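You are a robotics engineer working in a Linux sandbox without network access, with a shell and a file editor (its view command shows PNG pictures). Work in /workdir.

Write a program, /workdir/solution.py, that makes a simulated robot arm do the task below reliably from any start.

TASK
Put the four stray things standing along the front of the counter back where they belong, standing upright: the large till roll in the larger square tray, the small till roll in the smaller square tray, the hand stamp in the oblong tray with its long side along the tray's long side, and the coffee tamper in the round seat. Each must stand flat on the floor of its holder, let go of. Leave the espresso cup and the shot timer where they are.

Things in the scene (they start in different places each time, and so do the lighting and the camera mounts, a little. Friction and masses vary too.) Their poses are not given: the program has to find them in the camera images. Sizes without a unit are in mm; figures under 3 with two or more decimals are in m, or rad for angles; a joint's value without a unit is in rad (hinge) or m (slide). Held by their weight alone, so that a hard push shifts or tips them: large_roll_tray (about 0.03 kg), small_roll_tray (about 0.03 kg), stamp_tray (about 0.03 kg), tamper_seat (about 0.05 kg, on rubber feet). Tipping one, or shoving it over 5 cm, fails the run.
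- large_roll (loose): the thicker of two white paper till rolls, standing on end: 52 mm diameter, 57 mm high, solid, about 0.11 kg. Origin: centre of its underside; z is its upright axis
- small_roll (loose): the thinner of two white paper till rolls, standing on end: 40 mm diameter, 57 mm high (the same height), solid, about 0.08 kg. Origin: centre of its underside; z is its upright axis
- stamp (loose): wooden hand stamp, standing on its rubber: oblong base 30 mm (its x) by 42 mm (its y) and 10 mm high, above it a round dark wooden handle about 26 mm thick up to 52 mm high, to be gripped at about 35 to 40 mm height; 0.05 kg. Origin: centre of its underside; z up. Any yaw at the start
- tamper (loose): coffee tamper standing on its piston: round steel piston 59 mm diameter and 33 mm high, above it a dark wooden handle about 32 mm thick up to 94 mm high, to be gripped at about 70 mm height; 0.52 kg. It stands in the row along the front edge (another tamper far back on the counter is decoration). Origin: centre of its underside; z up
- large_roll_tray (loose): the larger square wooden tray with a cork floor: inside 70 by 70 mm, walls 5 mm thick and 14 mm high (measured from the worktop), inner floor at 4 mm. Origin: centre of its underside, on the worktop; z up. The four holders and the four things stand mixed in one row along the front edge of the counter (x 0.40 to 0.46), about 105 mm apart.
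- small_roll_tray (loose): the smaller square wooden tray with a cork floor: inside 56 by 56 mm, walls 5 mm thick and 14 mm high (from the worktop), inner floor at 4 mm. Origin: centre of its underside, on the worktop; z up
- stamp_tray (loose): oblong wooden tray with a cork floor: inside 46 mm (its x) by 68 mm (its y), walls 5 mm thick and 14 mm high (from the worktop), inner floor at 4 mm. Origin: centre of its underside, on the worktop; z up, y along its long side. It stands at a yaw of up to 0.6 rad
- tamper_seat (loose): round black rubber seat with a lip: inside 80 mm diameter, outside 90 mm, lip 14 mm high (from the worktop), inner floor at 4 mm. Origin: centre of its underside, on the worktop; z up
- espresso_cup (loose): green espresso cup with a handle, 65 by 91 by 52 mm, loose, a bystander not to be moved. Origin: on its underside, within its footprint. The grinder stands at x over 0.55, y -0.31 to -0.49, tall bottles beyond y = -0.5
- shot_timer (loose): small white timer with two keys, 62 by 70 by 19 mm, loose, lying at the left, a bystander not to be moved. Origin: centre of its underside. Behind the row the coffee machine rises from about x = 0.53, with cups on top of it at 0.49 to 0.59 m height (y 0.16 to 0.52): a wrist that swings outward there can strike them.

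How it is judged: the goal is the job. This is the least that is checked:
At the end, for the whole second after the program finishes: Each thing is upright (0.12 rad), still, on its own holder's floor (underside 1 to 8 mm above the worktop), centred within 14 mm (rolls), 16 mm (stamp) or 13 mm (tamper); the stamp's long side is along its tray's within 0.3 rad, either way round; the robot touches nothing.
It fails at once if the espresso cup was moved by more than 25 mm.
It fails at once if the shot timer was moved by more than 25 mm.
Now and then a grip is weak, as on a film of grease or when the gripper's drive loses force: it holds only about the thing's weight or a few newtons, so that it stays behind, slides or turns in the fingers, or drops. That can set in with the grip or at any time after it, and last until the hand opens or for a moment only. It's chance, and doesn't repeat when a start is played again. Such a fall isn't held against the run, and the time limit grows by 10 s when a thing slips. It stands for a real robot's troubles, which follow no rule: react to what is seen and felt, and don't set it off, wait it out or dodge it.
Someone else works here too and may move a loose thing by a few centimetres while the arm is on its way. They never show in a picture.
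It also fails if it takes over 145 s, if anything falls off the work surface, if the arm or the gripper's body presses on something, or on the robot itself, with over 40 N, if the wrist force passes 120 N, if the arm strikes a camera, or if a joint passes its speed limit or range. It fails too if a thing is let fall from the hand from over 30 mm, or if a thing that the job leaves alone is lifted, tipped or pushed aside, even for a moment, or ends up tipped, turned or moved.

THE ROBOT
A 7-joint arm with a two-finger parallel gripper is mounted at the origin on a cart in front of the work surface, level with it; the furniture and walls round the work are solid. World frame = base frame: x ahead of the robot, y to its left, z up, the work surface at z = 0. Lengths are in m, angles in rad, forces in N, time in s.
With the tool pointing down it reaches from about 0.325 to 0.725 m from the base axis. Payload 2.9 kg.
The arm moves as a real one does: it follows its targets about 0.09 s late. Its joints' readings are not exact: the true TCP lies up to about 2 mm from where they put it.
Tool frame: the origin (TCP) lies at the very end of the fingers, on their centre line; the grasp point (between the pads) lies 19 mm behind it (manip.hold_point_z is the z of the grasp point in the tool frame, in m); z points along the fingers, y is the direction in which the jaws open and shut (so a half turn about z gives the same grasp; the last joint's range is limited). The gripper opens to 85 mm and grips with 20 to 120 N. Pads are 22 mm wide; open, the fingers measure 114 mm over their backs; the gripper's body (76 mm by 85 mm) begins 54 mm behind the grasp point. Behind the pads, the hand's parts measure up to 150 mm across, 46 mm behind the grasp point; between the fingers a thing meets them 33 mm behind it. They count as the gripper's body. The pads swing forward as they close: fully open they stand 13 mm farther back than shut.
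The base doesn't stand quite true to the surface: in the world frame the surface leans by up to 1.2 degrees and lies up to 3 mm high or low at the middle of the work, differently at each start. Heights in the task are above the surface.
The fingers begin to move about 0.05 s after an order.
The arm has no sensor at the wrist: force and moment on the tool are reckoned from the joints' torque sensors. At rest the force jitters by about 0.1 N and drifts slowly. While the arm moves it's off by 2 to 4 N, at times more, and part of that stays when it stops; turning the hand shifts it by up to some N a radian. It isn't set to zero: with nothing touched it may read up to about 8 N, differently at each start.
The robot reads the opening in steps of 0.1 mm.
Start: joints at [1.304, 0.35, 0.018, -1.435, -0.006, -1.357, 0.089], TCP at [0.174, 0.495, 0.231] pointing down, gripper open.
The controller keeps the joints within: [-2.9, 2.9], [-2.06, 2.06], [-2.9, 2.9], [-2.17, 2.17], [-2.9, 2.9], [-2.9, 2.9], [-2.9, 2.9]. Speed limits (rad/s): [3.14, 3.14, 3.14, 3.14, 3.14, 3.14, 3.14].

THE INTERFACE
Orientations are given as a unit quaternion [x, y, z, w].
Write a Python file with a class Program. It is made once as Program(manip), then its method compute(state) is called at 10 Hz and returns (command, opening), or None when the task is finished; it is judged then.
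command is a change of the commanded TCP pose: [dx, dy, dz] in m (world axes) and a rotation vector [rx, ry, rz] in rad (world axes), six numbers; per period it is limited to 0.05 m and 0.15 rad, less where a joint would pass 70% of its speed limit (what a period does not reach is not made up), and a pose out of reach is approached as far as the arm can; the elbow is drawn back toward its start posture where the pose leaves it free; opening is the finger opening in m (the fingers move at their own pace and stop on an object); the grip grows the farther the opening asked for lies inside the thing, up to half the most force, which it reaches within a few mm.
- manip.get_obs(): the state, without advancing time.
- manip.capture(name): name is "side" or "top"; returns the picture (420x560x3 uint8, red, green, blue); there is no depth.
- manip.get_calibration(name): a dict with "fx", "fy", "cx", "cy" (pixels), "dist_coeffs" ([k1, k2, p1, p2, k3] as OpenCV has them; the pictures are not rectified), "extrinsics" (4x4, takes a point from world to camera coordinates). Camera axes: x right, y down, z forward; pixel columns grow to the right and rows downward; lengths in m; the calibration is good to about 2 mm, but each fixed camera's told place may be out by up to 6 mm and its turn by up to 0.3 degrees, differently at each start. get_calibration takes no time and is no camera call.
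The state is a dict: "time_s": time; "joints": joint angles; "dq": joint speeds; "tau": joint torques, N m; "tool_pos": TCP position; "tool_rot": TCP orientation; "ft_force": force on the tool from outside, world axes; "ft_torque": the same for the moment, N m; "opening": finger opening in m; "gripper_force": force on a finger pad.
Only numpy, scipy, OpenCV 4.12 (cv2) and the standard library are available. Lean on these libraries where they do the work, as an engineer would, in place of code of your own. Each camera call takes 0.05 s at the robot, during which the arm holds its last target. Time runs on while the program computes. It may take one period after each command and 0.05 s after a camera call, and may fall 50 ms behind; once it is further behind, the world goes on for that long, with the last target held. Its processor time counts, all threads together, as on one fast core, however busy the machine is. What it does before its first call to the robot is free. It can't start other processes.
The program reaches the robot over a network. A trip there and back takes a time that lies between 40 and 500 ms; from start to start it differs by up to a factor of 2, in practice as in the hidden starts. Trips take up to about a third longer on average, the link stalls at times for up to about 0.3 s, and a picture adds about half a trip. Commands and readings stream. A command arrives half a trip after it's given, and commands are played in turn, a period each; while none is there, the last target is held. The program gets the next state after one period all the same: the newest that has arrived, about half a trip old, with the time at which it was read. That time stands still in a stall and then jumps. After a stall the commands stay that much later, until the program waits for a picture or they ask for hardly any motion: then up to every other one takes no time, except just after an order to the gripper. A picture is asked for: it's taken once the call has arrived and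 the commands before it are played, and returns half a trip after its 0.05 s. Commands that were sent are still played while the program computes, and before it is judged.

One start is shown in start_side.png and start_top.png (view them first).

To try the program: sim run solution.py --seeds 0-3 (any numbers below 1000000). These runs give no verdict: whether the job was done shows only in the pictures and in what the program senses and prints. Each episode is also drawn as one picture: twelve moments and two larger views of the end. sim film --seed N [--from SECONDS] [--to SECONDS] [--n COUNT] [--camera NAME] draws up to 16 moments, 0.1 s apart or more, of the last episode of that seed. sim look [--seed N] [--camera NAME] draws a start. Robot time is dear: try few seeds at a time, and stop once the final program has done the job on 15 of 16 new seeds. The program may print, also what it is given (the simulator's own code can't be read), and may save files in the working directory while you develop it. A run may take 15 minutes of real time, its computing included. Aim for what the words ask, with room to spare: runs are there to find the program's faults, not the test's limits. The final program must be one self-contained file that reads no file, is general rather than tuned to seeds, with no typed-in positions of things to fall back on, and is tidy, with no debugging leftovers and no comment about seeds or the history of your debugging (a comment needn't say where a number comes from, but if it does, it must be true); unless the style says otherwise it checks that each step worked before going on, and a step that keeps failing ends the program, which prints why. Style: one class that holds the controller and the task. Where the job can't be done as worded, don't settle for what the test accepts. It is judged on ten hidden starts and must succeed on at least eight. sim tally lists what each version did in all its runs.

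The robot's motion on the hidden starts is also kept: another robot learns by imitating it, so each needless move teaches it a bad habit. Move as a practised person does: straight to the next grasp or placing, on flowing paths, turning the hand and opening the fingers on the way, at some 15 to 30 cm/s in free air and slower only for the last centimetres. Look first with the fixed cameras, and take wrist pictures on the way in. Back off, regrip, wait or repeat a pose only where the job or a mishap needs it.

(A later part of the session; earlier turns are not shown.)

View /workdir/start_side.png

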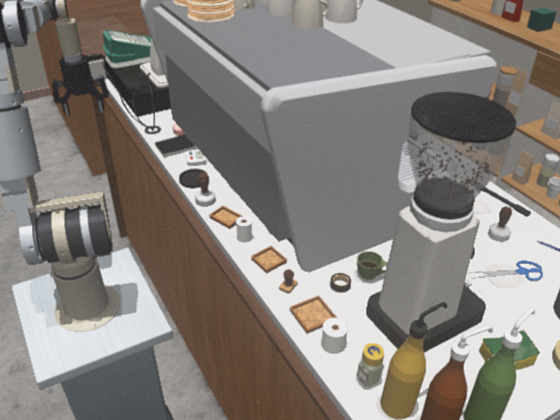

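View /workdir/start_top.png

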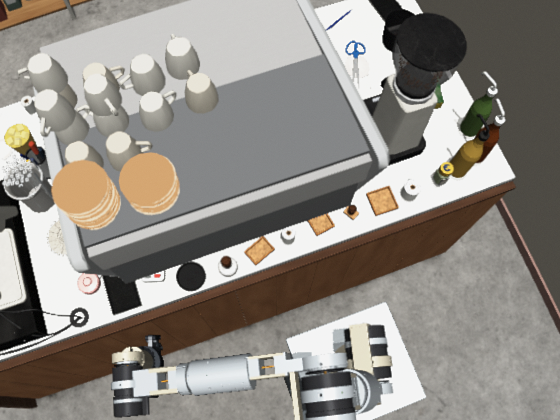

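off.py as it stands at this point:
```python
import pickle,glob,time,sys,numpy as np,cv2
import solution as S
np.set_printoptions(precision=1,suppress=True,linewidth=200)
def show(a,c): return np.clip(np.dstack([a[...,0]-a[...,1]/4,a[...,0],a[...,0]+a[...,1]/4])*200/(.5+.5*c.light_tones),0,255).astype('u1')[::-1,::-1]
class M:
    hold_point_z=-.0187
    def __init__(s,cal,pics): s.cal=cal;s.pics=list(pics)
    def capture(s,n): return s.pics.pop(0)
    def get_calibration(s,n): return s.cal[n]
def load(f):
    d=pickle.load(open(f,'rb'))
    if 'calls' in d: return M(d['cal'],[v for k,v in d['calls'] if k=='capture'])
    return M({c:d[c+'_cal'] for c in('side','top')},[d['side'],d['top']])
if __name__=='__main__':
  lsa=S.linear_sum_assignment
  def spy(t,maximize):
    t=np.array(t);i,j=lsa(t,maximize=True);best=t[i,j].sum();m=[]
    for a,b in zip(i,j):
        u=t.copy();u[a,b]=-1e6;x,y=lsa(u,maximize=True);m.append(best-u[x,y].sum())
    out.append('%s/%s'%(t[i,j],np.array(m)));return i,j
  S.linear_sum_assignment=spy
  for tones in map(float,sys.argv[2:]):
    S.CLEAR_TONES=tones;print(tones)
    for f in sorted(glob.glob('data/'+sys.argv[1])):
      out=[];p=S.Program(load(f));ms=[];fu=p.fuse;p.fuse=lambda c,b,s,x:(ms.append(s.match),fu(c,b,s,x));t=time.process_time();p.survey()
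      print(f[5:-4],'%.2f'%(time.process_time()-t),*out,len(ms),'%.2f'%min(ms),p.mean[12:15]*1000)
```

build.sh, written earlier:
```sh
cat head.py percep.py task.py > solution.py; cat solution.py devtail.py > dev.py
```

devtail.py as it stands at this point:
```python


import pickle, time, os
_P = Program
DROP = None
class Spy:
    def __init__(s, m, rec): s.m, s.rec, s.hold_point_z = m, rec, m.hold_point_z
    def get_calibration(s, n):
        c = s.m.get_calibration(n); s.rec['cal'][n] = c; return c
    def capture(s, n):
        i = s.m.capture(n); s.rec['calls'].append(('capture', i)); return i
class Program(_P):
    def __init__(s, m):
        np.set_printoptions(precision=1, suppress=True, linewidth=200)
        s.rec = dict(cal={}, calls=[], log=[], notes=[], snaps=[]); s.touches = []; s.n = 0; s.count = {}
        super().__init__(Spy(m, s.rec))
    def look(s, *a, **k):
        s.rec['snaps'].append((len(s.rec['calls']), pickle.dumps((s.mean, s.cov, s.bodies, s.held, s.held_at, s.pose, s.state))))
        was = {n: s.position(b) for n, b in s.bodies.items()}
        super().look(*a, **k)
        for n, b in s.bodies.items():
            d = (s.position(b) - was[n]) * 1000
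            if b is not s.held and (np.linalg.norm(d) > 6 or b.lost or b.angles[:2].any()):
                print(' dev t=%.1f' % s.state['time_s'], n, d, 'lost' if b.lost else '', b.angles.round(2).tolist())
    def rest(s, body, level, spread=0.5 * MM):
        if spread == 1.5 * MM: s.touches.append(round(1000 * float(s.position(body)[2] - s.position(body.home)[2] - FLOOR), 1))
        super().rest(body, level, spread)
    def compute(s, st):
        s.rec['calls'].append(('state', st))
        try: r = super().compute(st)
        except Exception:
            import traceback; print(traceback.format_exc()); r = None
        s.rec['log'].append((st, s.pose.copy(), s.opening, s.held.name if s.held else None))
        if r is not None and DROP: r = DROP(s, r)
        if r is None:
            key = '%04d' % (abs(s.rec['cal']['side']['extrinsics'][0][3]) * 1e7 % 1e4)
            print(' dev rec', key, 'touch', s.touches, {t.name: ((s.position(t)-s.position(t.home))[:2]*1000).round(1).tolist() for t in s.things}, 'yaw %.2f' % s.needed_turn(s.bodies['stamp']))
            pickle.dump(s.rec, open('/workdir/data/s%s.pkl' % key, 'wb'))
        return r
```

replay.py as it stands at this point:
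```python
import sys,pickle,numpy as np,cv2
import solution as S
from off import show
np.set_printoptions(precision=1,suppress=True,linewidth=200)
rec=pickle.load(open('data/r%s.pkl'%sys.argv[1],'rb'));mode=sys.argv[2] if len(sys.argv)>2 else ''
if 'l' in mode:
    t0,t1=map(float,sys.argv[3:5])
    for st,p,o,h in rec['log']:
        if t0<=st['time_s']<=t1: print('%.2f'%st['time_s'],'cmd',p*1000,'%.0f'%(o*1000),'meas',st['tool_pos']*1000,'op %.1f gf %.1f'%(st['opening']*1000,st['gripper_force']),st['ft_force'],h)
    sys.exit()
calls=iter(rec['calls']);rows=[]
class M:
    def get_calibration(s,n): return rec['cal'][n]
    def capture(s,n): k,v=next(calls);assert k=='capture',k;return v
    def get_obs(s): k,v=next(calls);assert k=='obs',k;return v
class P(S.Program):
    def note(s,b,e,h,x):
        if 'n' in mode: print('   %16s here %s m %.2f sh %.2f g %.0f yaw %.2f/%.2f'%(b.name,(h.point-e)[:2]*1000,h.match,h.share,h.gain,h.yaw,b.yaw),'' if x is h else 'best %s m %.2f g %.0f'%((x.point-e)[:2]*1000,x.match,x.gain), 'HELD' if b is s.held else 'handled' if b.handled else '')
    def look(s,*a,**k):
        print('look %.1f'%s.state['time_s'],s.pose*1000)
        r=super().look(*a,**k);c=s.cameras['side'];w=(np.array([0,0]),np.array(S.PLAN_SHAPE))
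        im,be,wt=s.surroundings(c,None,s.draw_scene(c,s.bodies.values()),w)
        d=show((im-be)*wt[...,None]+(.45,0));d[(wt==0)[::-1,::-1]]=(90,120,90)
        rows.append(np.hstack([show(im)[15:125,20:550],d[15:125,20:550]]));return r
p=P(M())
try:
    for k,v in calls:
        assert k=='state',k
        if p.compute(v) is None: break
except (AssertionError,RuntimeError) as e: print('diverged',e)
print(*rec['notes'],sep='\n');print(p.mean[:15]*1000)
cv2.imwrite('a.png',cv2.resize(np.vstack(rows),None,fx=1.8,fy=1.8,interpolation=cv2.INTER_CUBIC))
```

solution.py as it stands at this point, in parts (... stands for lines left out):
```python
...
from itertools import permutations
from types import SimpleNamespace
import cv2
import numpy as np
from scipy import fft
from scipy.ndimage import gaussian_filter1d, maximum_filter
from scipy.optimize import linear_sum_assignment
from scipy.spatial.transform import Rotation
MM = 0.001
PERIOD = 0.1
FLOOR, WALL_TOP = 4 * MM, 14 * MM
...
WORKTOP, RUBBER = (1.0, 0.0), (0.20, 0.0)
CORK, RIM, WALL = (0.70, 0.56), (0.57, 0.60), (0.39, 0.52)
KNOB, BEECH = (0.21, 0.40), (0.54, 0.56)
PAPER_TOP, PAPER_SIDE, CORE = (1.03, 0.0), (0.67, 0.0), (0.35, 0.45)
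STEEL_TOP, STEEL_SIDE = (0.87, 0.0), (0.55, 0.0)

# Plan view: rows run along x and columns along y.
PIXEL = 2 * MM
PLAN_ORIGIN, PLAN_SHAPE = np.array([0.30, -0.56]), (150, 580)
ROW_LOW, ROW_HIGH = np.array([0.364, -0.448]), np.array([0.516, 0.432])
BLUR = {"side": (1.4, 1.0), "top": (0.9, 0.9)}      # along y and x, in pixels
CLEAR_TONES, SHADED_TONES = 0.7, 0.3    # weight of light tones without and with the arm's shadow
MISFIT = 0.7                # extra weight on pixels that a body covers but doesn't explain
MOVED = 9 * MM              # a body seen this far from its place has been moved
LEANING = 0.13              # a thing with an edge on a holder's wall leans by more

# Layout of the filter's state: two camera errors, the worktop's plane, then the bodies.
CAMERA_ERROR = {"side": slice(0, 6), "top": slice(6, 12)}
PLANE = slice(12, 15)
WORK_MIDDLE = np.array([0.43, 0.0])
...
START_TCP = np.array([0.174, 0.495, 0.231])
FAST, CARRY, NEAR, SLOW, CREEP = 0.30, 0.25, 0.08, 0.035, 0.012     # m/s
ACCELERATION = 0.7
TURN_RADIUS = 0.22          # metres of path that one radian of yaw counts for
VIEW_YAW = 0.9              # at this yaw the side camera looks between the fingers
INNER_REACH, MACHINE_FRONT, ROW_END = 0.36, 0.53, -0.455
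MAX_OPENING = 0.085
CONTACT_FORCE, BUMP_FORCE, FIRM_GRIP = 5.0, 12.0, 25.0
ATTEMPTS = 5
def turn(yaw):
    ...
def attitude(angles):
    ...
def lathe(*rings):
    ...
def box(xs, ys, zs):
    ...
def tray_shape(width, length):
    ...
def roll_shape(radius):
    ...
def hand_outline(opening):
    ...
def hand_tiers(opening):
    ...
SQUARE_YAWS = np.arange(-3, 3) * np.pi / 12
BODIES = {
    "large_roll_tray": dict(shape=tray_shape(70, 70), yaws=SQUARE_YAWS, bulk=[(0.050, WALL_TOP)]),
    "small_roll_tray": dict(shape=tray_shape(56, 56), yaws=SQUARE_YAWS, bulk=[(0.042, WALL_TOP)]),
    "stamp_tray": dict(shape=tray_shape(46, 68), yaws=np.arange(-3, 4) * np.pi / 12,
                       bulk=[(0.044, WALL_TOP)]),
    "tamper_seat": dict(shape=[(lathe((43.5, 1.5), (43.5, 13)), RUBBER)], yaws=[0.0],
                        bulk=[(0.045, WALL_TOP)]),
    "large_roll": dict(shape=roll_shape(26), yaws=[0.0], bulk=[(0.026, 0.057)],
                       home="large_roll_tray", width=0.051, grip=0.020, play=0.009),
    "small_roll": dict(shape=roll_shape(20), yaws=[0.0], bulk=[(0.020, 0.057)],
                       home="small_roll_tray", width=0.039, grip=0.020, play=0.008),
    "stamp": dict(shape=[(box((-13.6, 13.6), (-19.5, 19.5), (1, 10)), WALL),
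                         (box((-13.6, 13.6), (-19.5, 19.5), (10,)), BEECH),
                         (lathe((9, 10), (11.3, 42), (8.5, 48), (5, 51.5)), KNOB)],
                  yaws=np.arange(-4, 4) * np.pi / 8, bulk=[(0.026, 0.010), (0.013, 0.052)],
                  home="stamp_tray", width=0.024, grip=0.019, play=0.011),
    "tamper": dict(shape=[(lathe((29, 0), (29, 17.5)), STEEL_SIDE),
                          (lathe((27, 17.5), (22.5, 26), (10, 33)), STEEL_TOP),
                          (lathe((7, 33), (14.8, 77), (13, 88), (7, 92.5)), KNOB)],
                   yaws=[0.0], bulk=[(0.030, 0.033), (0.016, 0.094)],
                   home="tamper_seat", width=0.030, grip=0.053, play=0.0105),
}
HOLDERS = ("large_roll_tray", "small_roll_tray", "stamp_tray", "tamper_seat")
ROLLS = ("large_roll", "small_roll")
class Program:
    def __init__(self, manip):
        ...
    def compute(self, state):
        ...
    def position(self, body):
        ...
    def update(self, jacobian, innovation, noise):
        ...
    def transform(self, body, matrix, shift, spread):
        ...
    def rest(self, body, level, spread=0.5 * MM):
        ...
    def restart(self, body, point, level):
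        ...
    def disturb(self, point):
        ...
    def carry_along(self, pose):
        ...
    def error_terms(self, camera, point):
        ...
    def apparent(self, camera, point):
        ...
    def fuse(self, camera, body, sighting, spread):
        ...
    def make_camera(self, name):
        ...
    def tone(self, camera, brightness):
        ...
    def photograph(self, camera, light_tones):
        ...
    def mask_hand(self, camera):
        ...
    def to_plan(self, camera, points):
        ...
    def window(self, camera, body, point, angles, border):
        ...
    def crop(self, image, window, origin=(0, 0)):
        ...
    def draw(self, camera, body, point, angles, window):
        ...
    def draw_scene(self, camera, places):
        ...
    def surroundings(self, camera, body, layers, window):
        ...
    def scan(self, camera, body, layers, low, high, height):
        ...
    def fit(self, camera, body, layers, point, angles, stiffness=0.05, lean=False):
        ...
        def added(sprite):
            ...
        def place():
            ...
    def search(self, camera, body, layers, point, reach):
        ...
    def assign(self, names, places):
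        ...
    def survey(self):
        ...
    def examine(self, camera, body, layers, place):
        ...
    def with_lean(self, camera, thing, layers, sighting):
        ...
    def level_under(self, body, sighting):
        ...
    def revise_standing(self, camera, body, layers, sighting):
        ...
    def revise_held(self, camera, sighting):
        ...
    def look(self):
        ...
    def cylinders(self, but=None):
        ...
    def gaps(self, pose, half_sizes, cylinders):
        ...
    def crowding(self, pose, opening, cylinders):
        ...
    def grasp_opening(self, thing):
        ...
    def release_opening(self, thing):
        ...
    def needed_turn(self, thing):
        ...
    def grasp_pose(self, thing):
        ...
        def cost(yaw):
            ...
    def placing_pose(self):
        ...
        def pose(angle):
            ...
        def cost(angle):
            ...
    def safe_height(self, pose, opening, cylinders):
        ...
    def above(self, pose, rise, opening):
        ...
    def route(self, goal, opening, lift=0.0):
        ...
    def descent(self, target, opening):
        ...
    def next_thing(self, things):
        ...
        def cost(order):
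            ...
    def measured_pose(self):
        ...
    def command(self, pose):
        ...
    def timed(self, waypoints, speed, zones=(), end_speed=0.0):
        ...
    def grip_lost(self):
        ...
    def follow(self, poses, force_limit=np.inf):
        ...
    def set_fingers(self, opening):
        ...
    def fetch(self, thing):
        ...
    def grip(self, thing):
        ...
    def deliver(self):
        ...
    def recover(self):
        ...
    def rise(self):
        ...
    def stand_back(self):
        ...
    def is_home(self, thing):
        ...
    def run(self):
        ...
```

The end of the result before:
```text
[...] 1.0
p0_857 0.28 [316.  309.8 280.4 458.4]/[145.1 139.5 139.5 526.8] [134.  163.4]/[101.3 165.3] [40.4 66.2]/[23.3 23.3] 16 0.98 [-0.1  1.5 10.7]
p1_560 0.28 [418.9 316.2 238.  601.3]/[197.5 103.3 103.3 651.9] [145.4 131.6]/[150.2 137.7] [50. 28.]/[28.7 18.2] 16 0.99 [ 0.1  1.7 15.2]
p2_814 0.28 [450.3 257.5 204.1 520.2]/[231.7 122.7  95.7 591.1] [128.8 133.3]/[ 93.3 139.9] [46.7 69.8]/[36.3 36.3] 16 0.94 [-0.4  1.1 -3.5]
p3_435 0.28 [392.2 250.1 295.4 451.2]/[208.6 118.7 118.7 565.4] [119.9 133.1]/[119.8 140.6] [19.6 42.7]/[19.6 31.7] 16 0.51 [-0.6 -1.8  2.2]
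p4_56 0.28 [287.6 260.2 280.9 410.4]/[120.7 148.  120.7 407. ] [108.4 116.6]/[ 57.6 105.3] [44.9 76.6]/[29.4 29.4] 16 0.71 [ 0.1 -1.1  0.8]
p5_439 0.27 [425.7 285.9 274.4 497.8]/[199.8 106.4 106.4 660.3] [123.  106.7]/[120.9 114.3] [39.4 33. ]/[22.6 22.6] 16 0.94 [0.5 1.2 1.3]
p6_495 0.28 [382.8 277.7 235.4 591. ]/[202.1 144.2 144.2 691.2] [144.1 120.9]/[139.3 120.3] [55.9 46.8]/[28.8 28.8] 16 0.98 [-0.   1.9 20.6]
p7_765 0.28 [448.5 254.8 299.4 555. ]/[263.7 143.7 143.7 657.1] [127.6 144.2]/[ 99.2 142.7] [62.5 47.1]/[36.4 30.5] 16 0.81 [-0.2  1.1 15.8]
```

```bash
cd /workdir; sed -i 's/CLEAR_TONES, SHADED_TONES = 0.7, 0.3/CLEAR_TONES, SHADED_TONES = 0.8, 0.3/' solution.py; sh build.sh
cat > replay.py <<'E'
import sys,pickle,numpy as np,cv2
import solution as S
from off import show,M,load
np.set_printoptions(precision=1,suppress=True,linewidth=200)
def looks(fn):
    rec=pickle.load(open(fn,'rb'));p=S.Program(load(fn));p.survey()
    for i,snap in rec['snaps']:
        p.mean,p.cov,p.bodies,p.held,p.held_at,p.pose,p.state=pickle.loads(snap);p.things=[b for b in p.bodies.values() if b.home]
        for n,b in p.bodies.items(): b.shape=S.BODIES[n]['shape']
        p.manip.pics=[rec['calls'][i][1]];yield p
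if __name__=='__main__':
  fn='data/s%s.pkl'%sys.argv[1];mode=sys.argv[2] if len(sys.argv)>2 else ''
  t0,t1=map(float,sys.argv[3:5]) if len(sys.argv)>3 else (0,999)
  if 'l' in mode:
    for st,p,o,h in pickle.load(open(fn,'rb'))['log']:
        if t0<=st['time_s']<=t1: print('%.2f'%st['time_s'],'cmd',p*1000,'%.0f'%(o*1000),'meas',st['tool_pos']*1000,'op %.1f gf %.1f'%(st['opening']*1000,st['gripper_force']),st['ft_force'],h)
    sys.exit()
  ex=S.Program.examine;wl=S.Program.with_lean
  def examine(s,c,b,l,pl):
    x=ex(s,c,b,l,pl)
    if 'n' in mode: print('   %16s'%b.name,'hidden' if x is None else '%s m %.2f sh %.2f g %.0f/%.0f ang %s'%((x.point-pl.point)[:2]*1000,x.match,x.share,x.gain,x.first_gain,x.angles.round(2).tolist()),'HELD' if b is s.held else 'touched' if b.touched else '')
    return x
  def with_lean(s,c,b,l,x):
    u=s.fit(c,b,l,x.point,x.angles*(0,0,1),stiffness=1.);n=s.fit(c,b,l,u.point,u.angles,stiffness=.1,lean=True)
    print('   lean',b.name,n.angles.round(2).tolist(),'m %.2f -> %.2f'%(u.match,n.match));return wl(s,c,b,l,x)
  S.Program.examine=examine;S.Program.with_lean=with_lean;rows=[]
  for p in looks(fn):
    if not t0<=p.state['time_s']<=t1: continue
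    print('look %.1f'%p.state['time_s'],p.pose*1000);p.look();c=p.cameras['side'];w=(np.array([0,0]),np.array(S.PLAN_SHAPE))
    im,be,wt=p.surroundings(c,None,p.draw_scene(c,{n:S.SimpleNamespace(point=p.apparent(c,p.position(b)),angles=b.angles) for n,b in p.bodies.items()}),w)
    d=show((im-be)*wt[...,None]+(.45,0),c);d[(wt==0)[::-1,::-1]]=(90,120,90)
    rows.append(np.hstack([show(im,c)[15:125,20:550],d[15:125,20:550]]))
  cv2.imwrite('a.png',cv2.resize(np.vstack(rows),None,fx=1.8,fy=1.8,interpolation=cv2.INTER_CUBIC))
E
sim run dev.py --seeds 3-3 | grep -v drawn;  sim run dev.py --seeds 7-11 | grep -v drawn
```

```text
seed 3: ran (34.62 s, 0.42 s of it while the program computed)
  peaks (forces smoothed over 0.04 s; joint_speed as a share of its limit): {'wrist_N': 34.35, 'joint_speed': 0.3}; upsets: ['large_roll was moved 25 mm at 6.0 s']
  printed:
     dev t=6.7 large_roll [-11.2  22.5  -0.5]  [0.0, 0.0, 0.0]
    All four things stand in their holders.
     dev rec 1817 touch [-1.0, 4.0, 0.5, 1.1] {'large_roll': [0.5, 0.3], 'small_roll': [0.8, -0.1], 'stamp': [3.4, -2.3], 'tamper': [0.2, 0.5]} yaw 0.01
1 run
seed 7: ran (32.94 s, 0.35 s of it while the program computed)
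  peaks (forces smoothed over 0.04 s; joint_speed as a share of its limit): {'wrist_N': 18.57, 'joint_speed': 0.4}
  printed:
    All four things stand in their holders.
     dev rec 4563 touch [1.0, 0.8, 0.8, 0.2] {'large_roll': [0.3, 0.5], 'small_roll': [-0.2, 0.6], 'stamp': [-2.6, 1.7], 'tamper': [0.0, 1.1]} yaw -0.00
seed 8: ran (32.71 s, 0.39 s of it while the program computed)
  peaks (forces smoothed over 0.04 s; joint_speed as a share of its limit): {'wrist_N': 20.81, 'joint_speed': 0.19}; upsets: ['large_roll was moved 16 mm at 5.1 s']
  printed:
     dev t=7.1 large_roll [10.  12.6 -0.1]  [0.0, 0.0, 0.0]
    All four things stand in their holders.
     dev rec 8754 touch [0.0, 1.7, 0.8, 0.7] {'large_roll': [2.2, -0.5], 'small_roll': [1.9, -1.1], 'stamp': [0.7, -0.7], 'tamper': [0.2, -0.2]} yaw 0.00
seed 9: ran (32.29 s, 0.82 s of it while the program computed)
  peaks (forces smoothed over 0.04 s; joint_speed as a share of its limit): {'wrist_N': 23.82, 'joint_speed': 0.31}; upsets: ['large_roll was moved 22 mm at 6.0 s']
  printed:
     dev t=3.4 tamper [0. 0. 0.] lost [0.0, 0.0, 0.0]
     dev t=6.5 large_roll [-18.7 -10.6   0. ]  [0.0, 0.0, 0.0]
     dev t=6.5 tamper [ 0.  0. -0.] lost [0.0, 0.0, 0.0]
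     dev t=9.7 tamper [0. 0. 0.] lost [0.0, 0.0, 0.0]
     dev t=13.3 tamper [ 1.5 -2.6 -0.5] lost [0.0, 0.0, 0.0]
     dev t=22.6 tamper [-0.  -0.1  0. ] lost [0.0, 0.0, 0.0]
    The tamper is not to be seen standing.
     dev t=24.4 tamper [0. 0. 0.] lost [0.0, 0.0, 0.0]
    The tamper is not to be seen standing.
     dev t=26.1 tamper [0. 0. 0.] lost [0.0, 0.0, 0.0]
    The tamper is not to be seen standing.
     dev t=27.1 tamper [0. 0. 0.] lost [0.0, 0.0, 0.0]
     dev t=28.1 tamper [0. 0. 0.] lost [0.0, 0.0, 0.0]
    The tamper is not to be seen standing.
     dev t=29.9 tamper [0. 0. 0.] lost [0.0, 0.0, 0.0]
    The tamper is not to be seen standing.
     dev t=30.7 tamper [0. 0. 0.] lost [0.0, 0.0, 0.0]
    Stopped: the tamper is not in its holder after 5 attempts.
     dev rec 5458 touch [1.0, -0.2, 0.5] {'large_roll': [-1.1, 0.1], 'small_roll': [0.2, 0.3], 'stamp': [-3.8, 1.9], 'tamper': [-13.6, -96.7]} yaw -0.01
seed 10: ran (25.56 s, 1.97 s of it while the program computed)
  peaks (forces smoothed over 0.04 s; joint_speed as a share of its limit): {'wrist_N': 3.73, 'joint_speed': 0.45}
  printed:
     dev t=3.5 tamper_seat [0. 0. 0.] lost [0.0, 0.0, 0.0]
     dev t=3.5 small_roll [0. 0. 0.] lost [0.0, 0.0, 0.0]
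     dev t=3.5 tamper [0. 0. 0.] lost [0.0, 0.0, 0.0]
    The tamper is not to be seen standing.
     dev t=4.6 tamper_seat [ 0.  0. -0.] lost [0.0, 0.0, 0.0]
     dev t=4.6 small_roll [-57.9 329.3   4.3]  [0.0, 0.0, 0.0]
     dev t=4.6 tamper [-66.6  94.5   1.4]  [0.0, 0.0, 0.0]
     dev t=5.9 tamper_seat [0. 0. 0.] lost [0.0, 0.0, 0.0]
     dev t=5.9 tamper [0. 0. 0.] lost [0.0, 0.0, 0.0]
    The tamper is not to be seen standing.
     dev t=6.7 tamper_seat [0. 0. 0.] lost [0.0, 0.0, 0.0]
     dev t=6.7 tamper [0. 0. 0.] lost [0.0, 0.0, 0.0]
     dev t=7.5 tamper_seat [ 0.  0. -0.] lost [0.0, 0.0, 0.0]
     dev t=7.5 small_roll [ 0.  0. -0.] lost [0.0, 0.0, 0.0]
     dev t=7.5 tamper [ 23.2 141.1   1.7]  [0.0, 0.0, 0.0]
    The grasp of the tamper is 8 mm wide.
     dev t=12.1 tamper_seat [-0. -0.  0.] lost [0.0, 0.0, 0.0]
     dev t=12.1 small_roll [-0. -0.  0.] lost [0.0, 0.0, 0.0]
     dev t=12.1 stamp [  54.9 -493.3   -6.4]  [0.0, 0.0, 0.87]
     dev t=12.1 tamper [-0. -0.  0.] lost [0.0, 0.0, 0.0]
    The tamper is not to be seen standing.
     dev t=13.4 tamper_seat [ 0.  0. -0.] lost [0.0, 0.0, 0.0]
     dev t=13.4 small_roll [ 0.  0. -0.] lost [0.0, 0.0, 0.0]
     dev t=13.4 tamper [-16.  119.3   1.5]  [0.0, 0.0, 0.0]
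     dev t=15.1 tamper_seat [0. 0. 0.] lost [0.0, 0.0, 0.0]
     dev t=15.1 small_roll [0. 0. 0.] lost [0.0, 0.0, 0.0]
    The small_roll is not to be seen standing.
     dev t=16.1 tamper_seat [0. 0. 0.] lost [0.0, 0.0, 0.0]
     dev t=16.1 small_roll [0. 0. 0.] lost [0.0, 0.0, 0.0]
     dev t=17.1 tamper_seat [0. 0. 0.] lost [0.0, 0.0, 0.0]
     dev t=17.1 small_roll [0. 0. 0.] lost [0.0, 0.0, 0.0]
    The small_roll is not to be seen standing.
     dev t=18.1 tamper_seat [0. 0. 0.] lost [0.0, 0.0, 0.0]
     dev t=18.1 small_roll [0. 0. 0.] lost [0.0, 0.0, 0.0]
     dev t=19.0 tamper_seat [0. 0. 0.] lost [0.0, 0.0, 0.0]
     dev t=19.0 small_roll [0. 0. 0.] lost [0.0, 0.0, 0.0]
    The small_roll is not to be seen standing.
     dev t=20.0 tamper_seat [0. 0. 0.] lost [0.0, 0.0, 0.0]
     dev t=20.0 small_roll [0. 0. 0.] lost [0.0, 0.0, 0.0]
     dev t=21.0 tamper_seat [0. 0. 0.] lost [0.0, 0.0, 0.0]
     dev t=21.0 small_roll [0. 0. 0.] lost [0.0, 0.0, 0.0]
    The small_roll is not to be seen standing.
     dev t=22.0 tamper_seat [0. 0. 0.] lost [0.0, 0.0, 0.0]
     dev t=22.0 small_roll [0. 0. 0.] lost [0.0, 0.0, 0.0]
     dev t=22.9 tamper_seat [0. 0. 0.] lost [0.0, 0.0, 0.0]
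     dev t=22.9 small_roll [0. 0. 0.] lost [0.0, 0.0, 0.0]
    The small_roll is not to be seen standing.
     dev t=23.9 tamper_seat [0. 0. 0.] lost [0.0, 0.0, 0.0]
     dev t=23.9 small_roll [0. 0. 0.] lost [0.0, 0.0, 0.0]
    Stopped: the small_roll is not in its holder after 5 attempts.
     dev rec 4413 touch [] {'large_roll': [-18.0, -95.9], 'small_roll': [-68.2, 9.5], 'stamp': [65.5, -586.5], 'tamper': [-68.7, 452.5]} yaw -1.07
seed 11: stopped at 23.47 s: the arm or the gripper's body pressed on something with over 40 N (arm wrist1 on grinder_c4) (23.47 s, 0.73 s of it while the program computed)
  peaks (forces smoothed over 0.04 s; joint_speed as a share of its limit): {'wrist_N': 25.2, 'joint_speed': 0.37}
  printed:
     dev t=2.9 tamper_seat [0. 0. 0.] lost [0.0, 0.0, 0.0]
     dev t=2.9 tamper [0. 0. 0.] lost [0.0, 0.0, 0.0]
     dev t=6.5 tamper_seat [0. 0. 0.] lost [0.0, 0.0, 0.0]
     dev t=6.5 tamper [0. 0. 0.] lost [0.0, 0.0, 0.0]
     dev t=9.8 tamper_seat [ 1.6 -0.9  0. ] lost [0.0, 0.0, 0.0]
     dev t=9.8 tamper [ 1.6 -0.8 -0. ] lost [0.0, 0.0, 0.0]
     dev t=13.6 tamper_seat [ 0.8 -0.2 -0.2] lost [0.0, 0.0, 0.0]
     dev t=13.6 tamper [ 0.8 -0.2 -0.1] lost [0.0, 0.0, 0.0]
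     dev t=16.8 tamper_seat [-0.5  0.3  0. ] lost [0.0, 0.0, 0.0]
     dev t=16.8 stamp [-0.1  0.1  0.1] lost [0.0, 0.0, 0.02]
     dev t=16.8 tamper [-0.5  0.3  0. ] lost [0.0, 0.0, 0.0]
    The tamper is not to be seen standing.
     dev t=18.0 tamper_seat [ 0.  0. -0.] lost [0.0, 0.0, 0.0]
     dev t=18.0 stamp [  74.5 -597.2   -0.3]  [0.0, 0.0, 0.85]
     dev t=18.0 tamper [0. 0. 0.] lost [0.0, 0.0, 0.0]
     dev t=20.0 tamper [-0. -0.  0.] lost [0.0, 0.0, 0.0]
    The grasp of the stamp is 2 mm wide.
     dev t=23.0 tamper [0. 0. 0.] lost [0.0, 0.0, 0.0]
5 run
```

```bash
cd /workdir; OMP_NUM_THREADS=1 python3 off.py 's*' .8; cat > sv.py <<'E'
from off import *
rows=[]
for k in sys.argv[1:]:
    p=S.Program(load(glob.glob('data/*%s.pkl'%k)[0]));raw=p.manip.pics[:2];p.survey();r=[];print(k,[(n,(p.position(b)*1000).round().tolist()) for n,b in p.bodies.items()])
    for c,pic in zip(p.cameras.values(),raw):
        w=(np.array([0,0]),np.array(S.PLAN_SHAPE))
        im,be,wt=p.surroundings(c,None,p.draw_scene(c,{n:S.SimpleNamespace(point=p.apparent(c,p.position(b)),angles=b.angles) for n,b in p.bodies.items()}),w)
        d=show((im-be)*wt[...,None]+(.45,0),c);d[(wt==0)[::-1,::-1]]=(90,120,90)
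        r.append(np.vstack([cv2.remap(pic,*c.maps,cv2.INTER_CUBIC)[::-1,::-1,::-1][15:125],d[15:125]]))
    rows.append(np.hstack(r))
cv2.imwrite('a.png',cv2.resize(np.vstack(rows),None,fx=1.7,fy=1.7,interpolation=cv2.INTER_CUBIC))
E
ls -t data | head -5; python3 sv.py $(ls -t data | head -5 | cut -c2-5)
```

View /workdir/a.png

```text
0.8
s1817 0.28 [392.3 224.3 179.4 396.9]/[207.5 104.9  90.1 453.1] [105.2 104.9]/[ 80.3 109. ] [31.7 53.2]/[25.4 25.4] 16 0.92 [-0.4  1.  -3.5]
s4413 0.27 [ 94.3 122.9 193.6 305. ]/[ 73.5  73.5  89.6 398.1] [58.7 35.2]/[61.1 32.5] [53.4  7. ]/[24.   3.7] 14 0.36 [ 0.5 -2.6 12.6]
s4563 0.28 [385.4 220.9 261.5 425.1]/[221.2 122.5 122.5 506.2] [102.6 111.2]/[ 84.1 110.3] [41.4 31.5]/[24.6 20.7] 16 0.77 [-0.1  1.  15.7]
s5458 0.28 [261.2 207.3 205.6 373.9]/[194.  123.3 123.3 408. ] [81.9 58.5]/[81.7 56.6] [31.1 25.7]/[17.  16.1] 16 0.56 [ 0.2 -0.  -3.1]
s8754 0.27 [262.7 221.  224.3 317.7]/[175.7 128.8 128.8 374.3] [88.4 89.3]/[88.2 89.4] [28.  43.3]/[22.3 22.3] 16 0.56 [-0.3 -1.3 -2.8]
s5458.pkl
s8754.pkl
s4563.pkl
s4413.pkl
s1817.pkl
5458 [('large_roll_tray', [443.0, -57.0, 0.0]), ('small_roll_tray', [425.0, 160.0, -0.0]), ('stamp_tray', [443.0, -261.0, 1.0]), ('tamper_seat', [426.0, 360.0, -1.0]), ('large_roll', [447.0, -378.0, 1.0]), ('small_roll', [435.0, 53.0, -0.0]), ('stamp', [446.0, -155.0, 1.0]), ('tamper', [412.0, 262.0, -1.0])]
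8754 [('large_roll_tray', [423.0, 362.0, -1.0]), ('small_roll_tray', [445.0, -281.0, 0.0]), ('stamp_tray', [428.0, 143.0, -1.0]), ('tamper_seat', [444.0, -66.0, -0.0]), ('large_roll', [447.0, 34.0, -0.0]), ('small_roll', [412.0, 252.0, -1.0]), ('stamp', [431.0, -176.0, 0.0]), ('tamper', [441.0, -382.0, 1.0])]
4563 [('large_roll_tray', [423.0, 368.0, 6.0]), ('small_roll_tray', [450.0, -58.0, -1.0]), ('stamp_tray', [421.0, 158.0, 2.0]), ('tamper_seat', [445.0, -268.0, -4.0]), ('large_roll', [432.0, 40.0, 0.0]), ('small_roll', [429.0, -164.0, -3.0]), ('stamp', [441.0, -373.0, -6.0]), ('tamper', [422.0, 260.0, 4.0])]
4413 [('large_roll_tray', [427.0, 361.0, 5.0]), ('small_roll_tray', [446.0, -47.0, -0.0]), ('stamp_tray', [423.0, 150.0, 2.0]), ('tamper_seat', [448.0, -260.0, -3.0]), ('large_roll', [409.0, 265.0, 4.0]), ('small_roll', [436.0, -366.0, -4.0]), ('stamp', [434.0, 56.0, 1.0]), ('tamper', [439.0, -162.0, -2.0])]
1817 [('large_roll_tray', [419.0, 142.0, -1.0]), ('small_roll_tray', [448.0, -72.0, -0.0]), ('stamp_tray', [419.0, 349.0, -2.0]), ('tamper_seat', [445.0, -274.0, 1.0]), ('large_roll', [428.0, -377.0, 1.0]), ('small_roll', [410.0, 251.0, -1.0]), ('stamp', [444.0, -170.0, 0.0]), ('tamper', [427.0, 46.0, -1.0])]
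```

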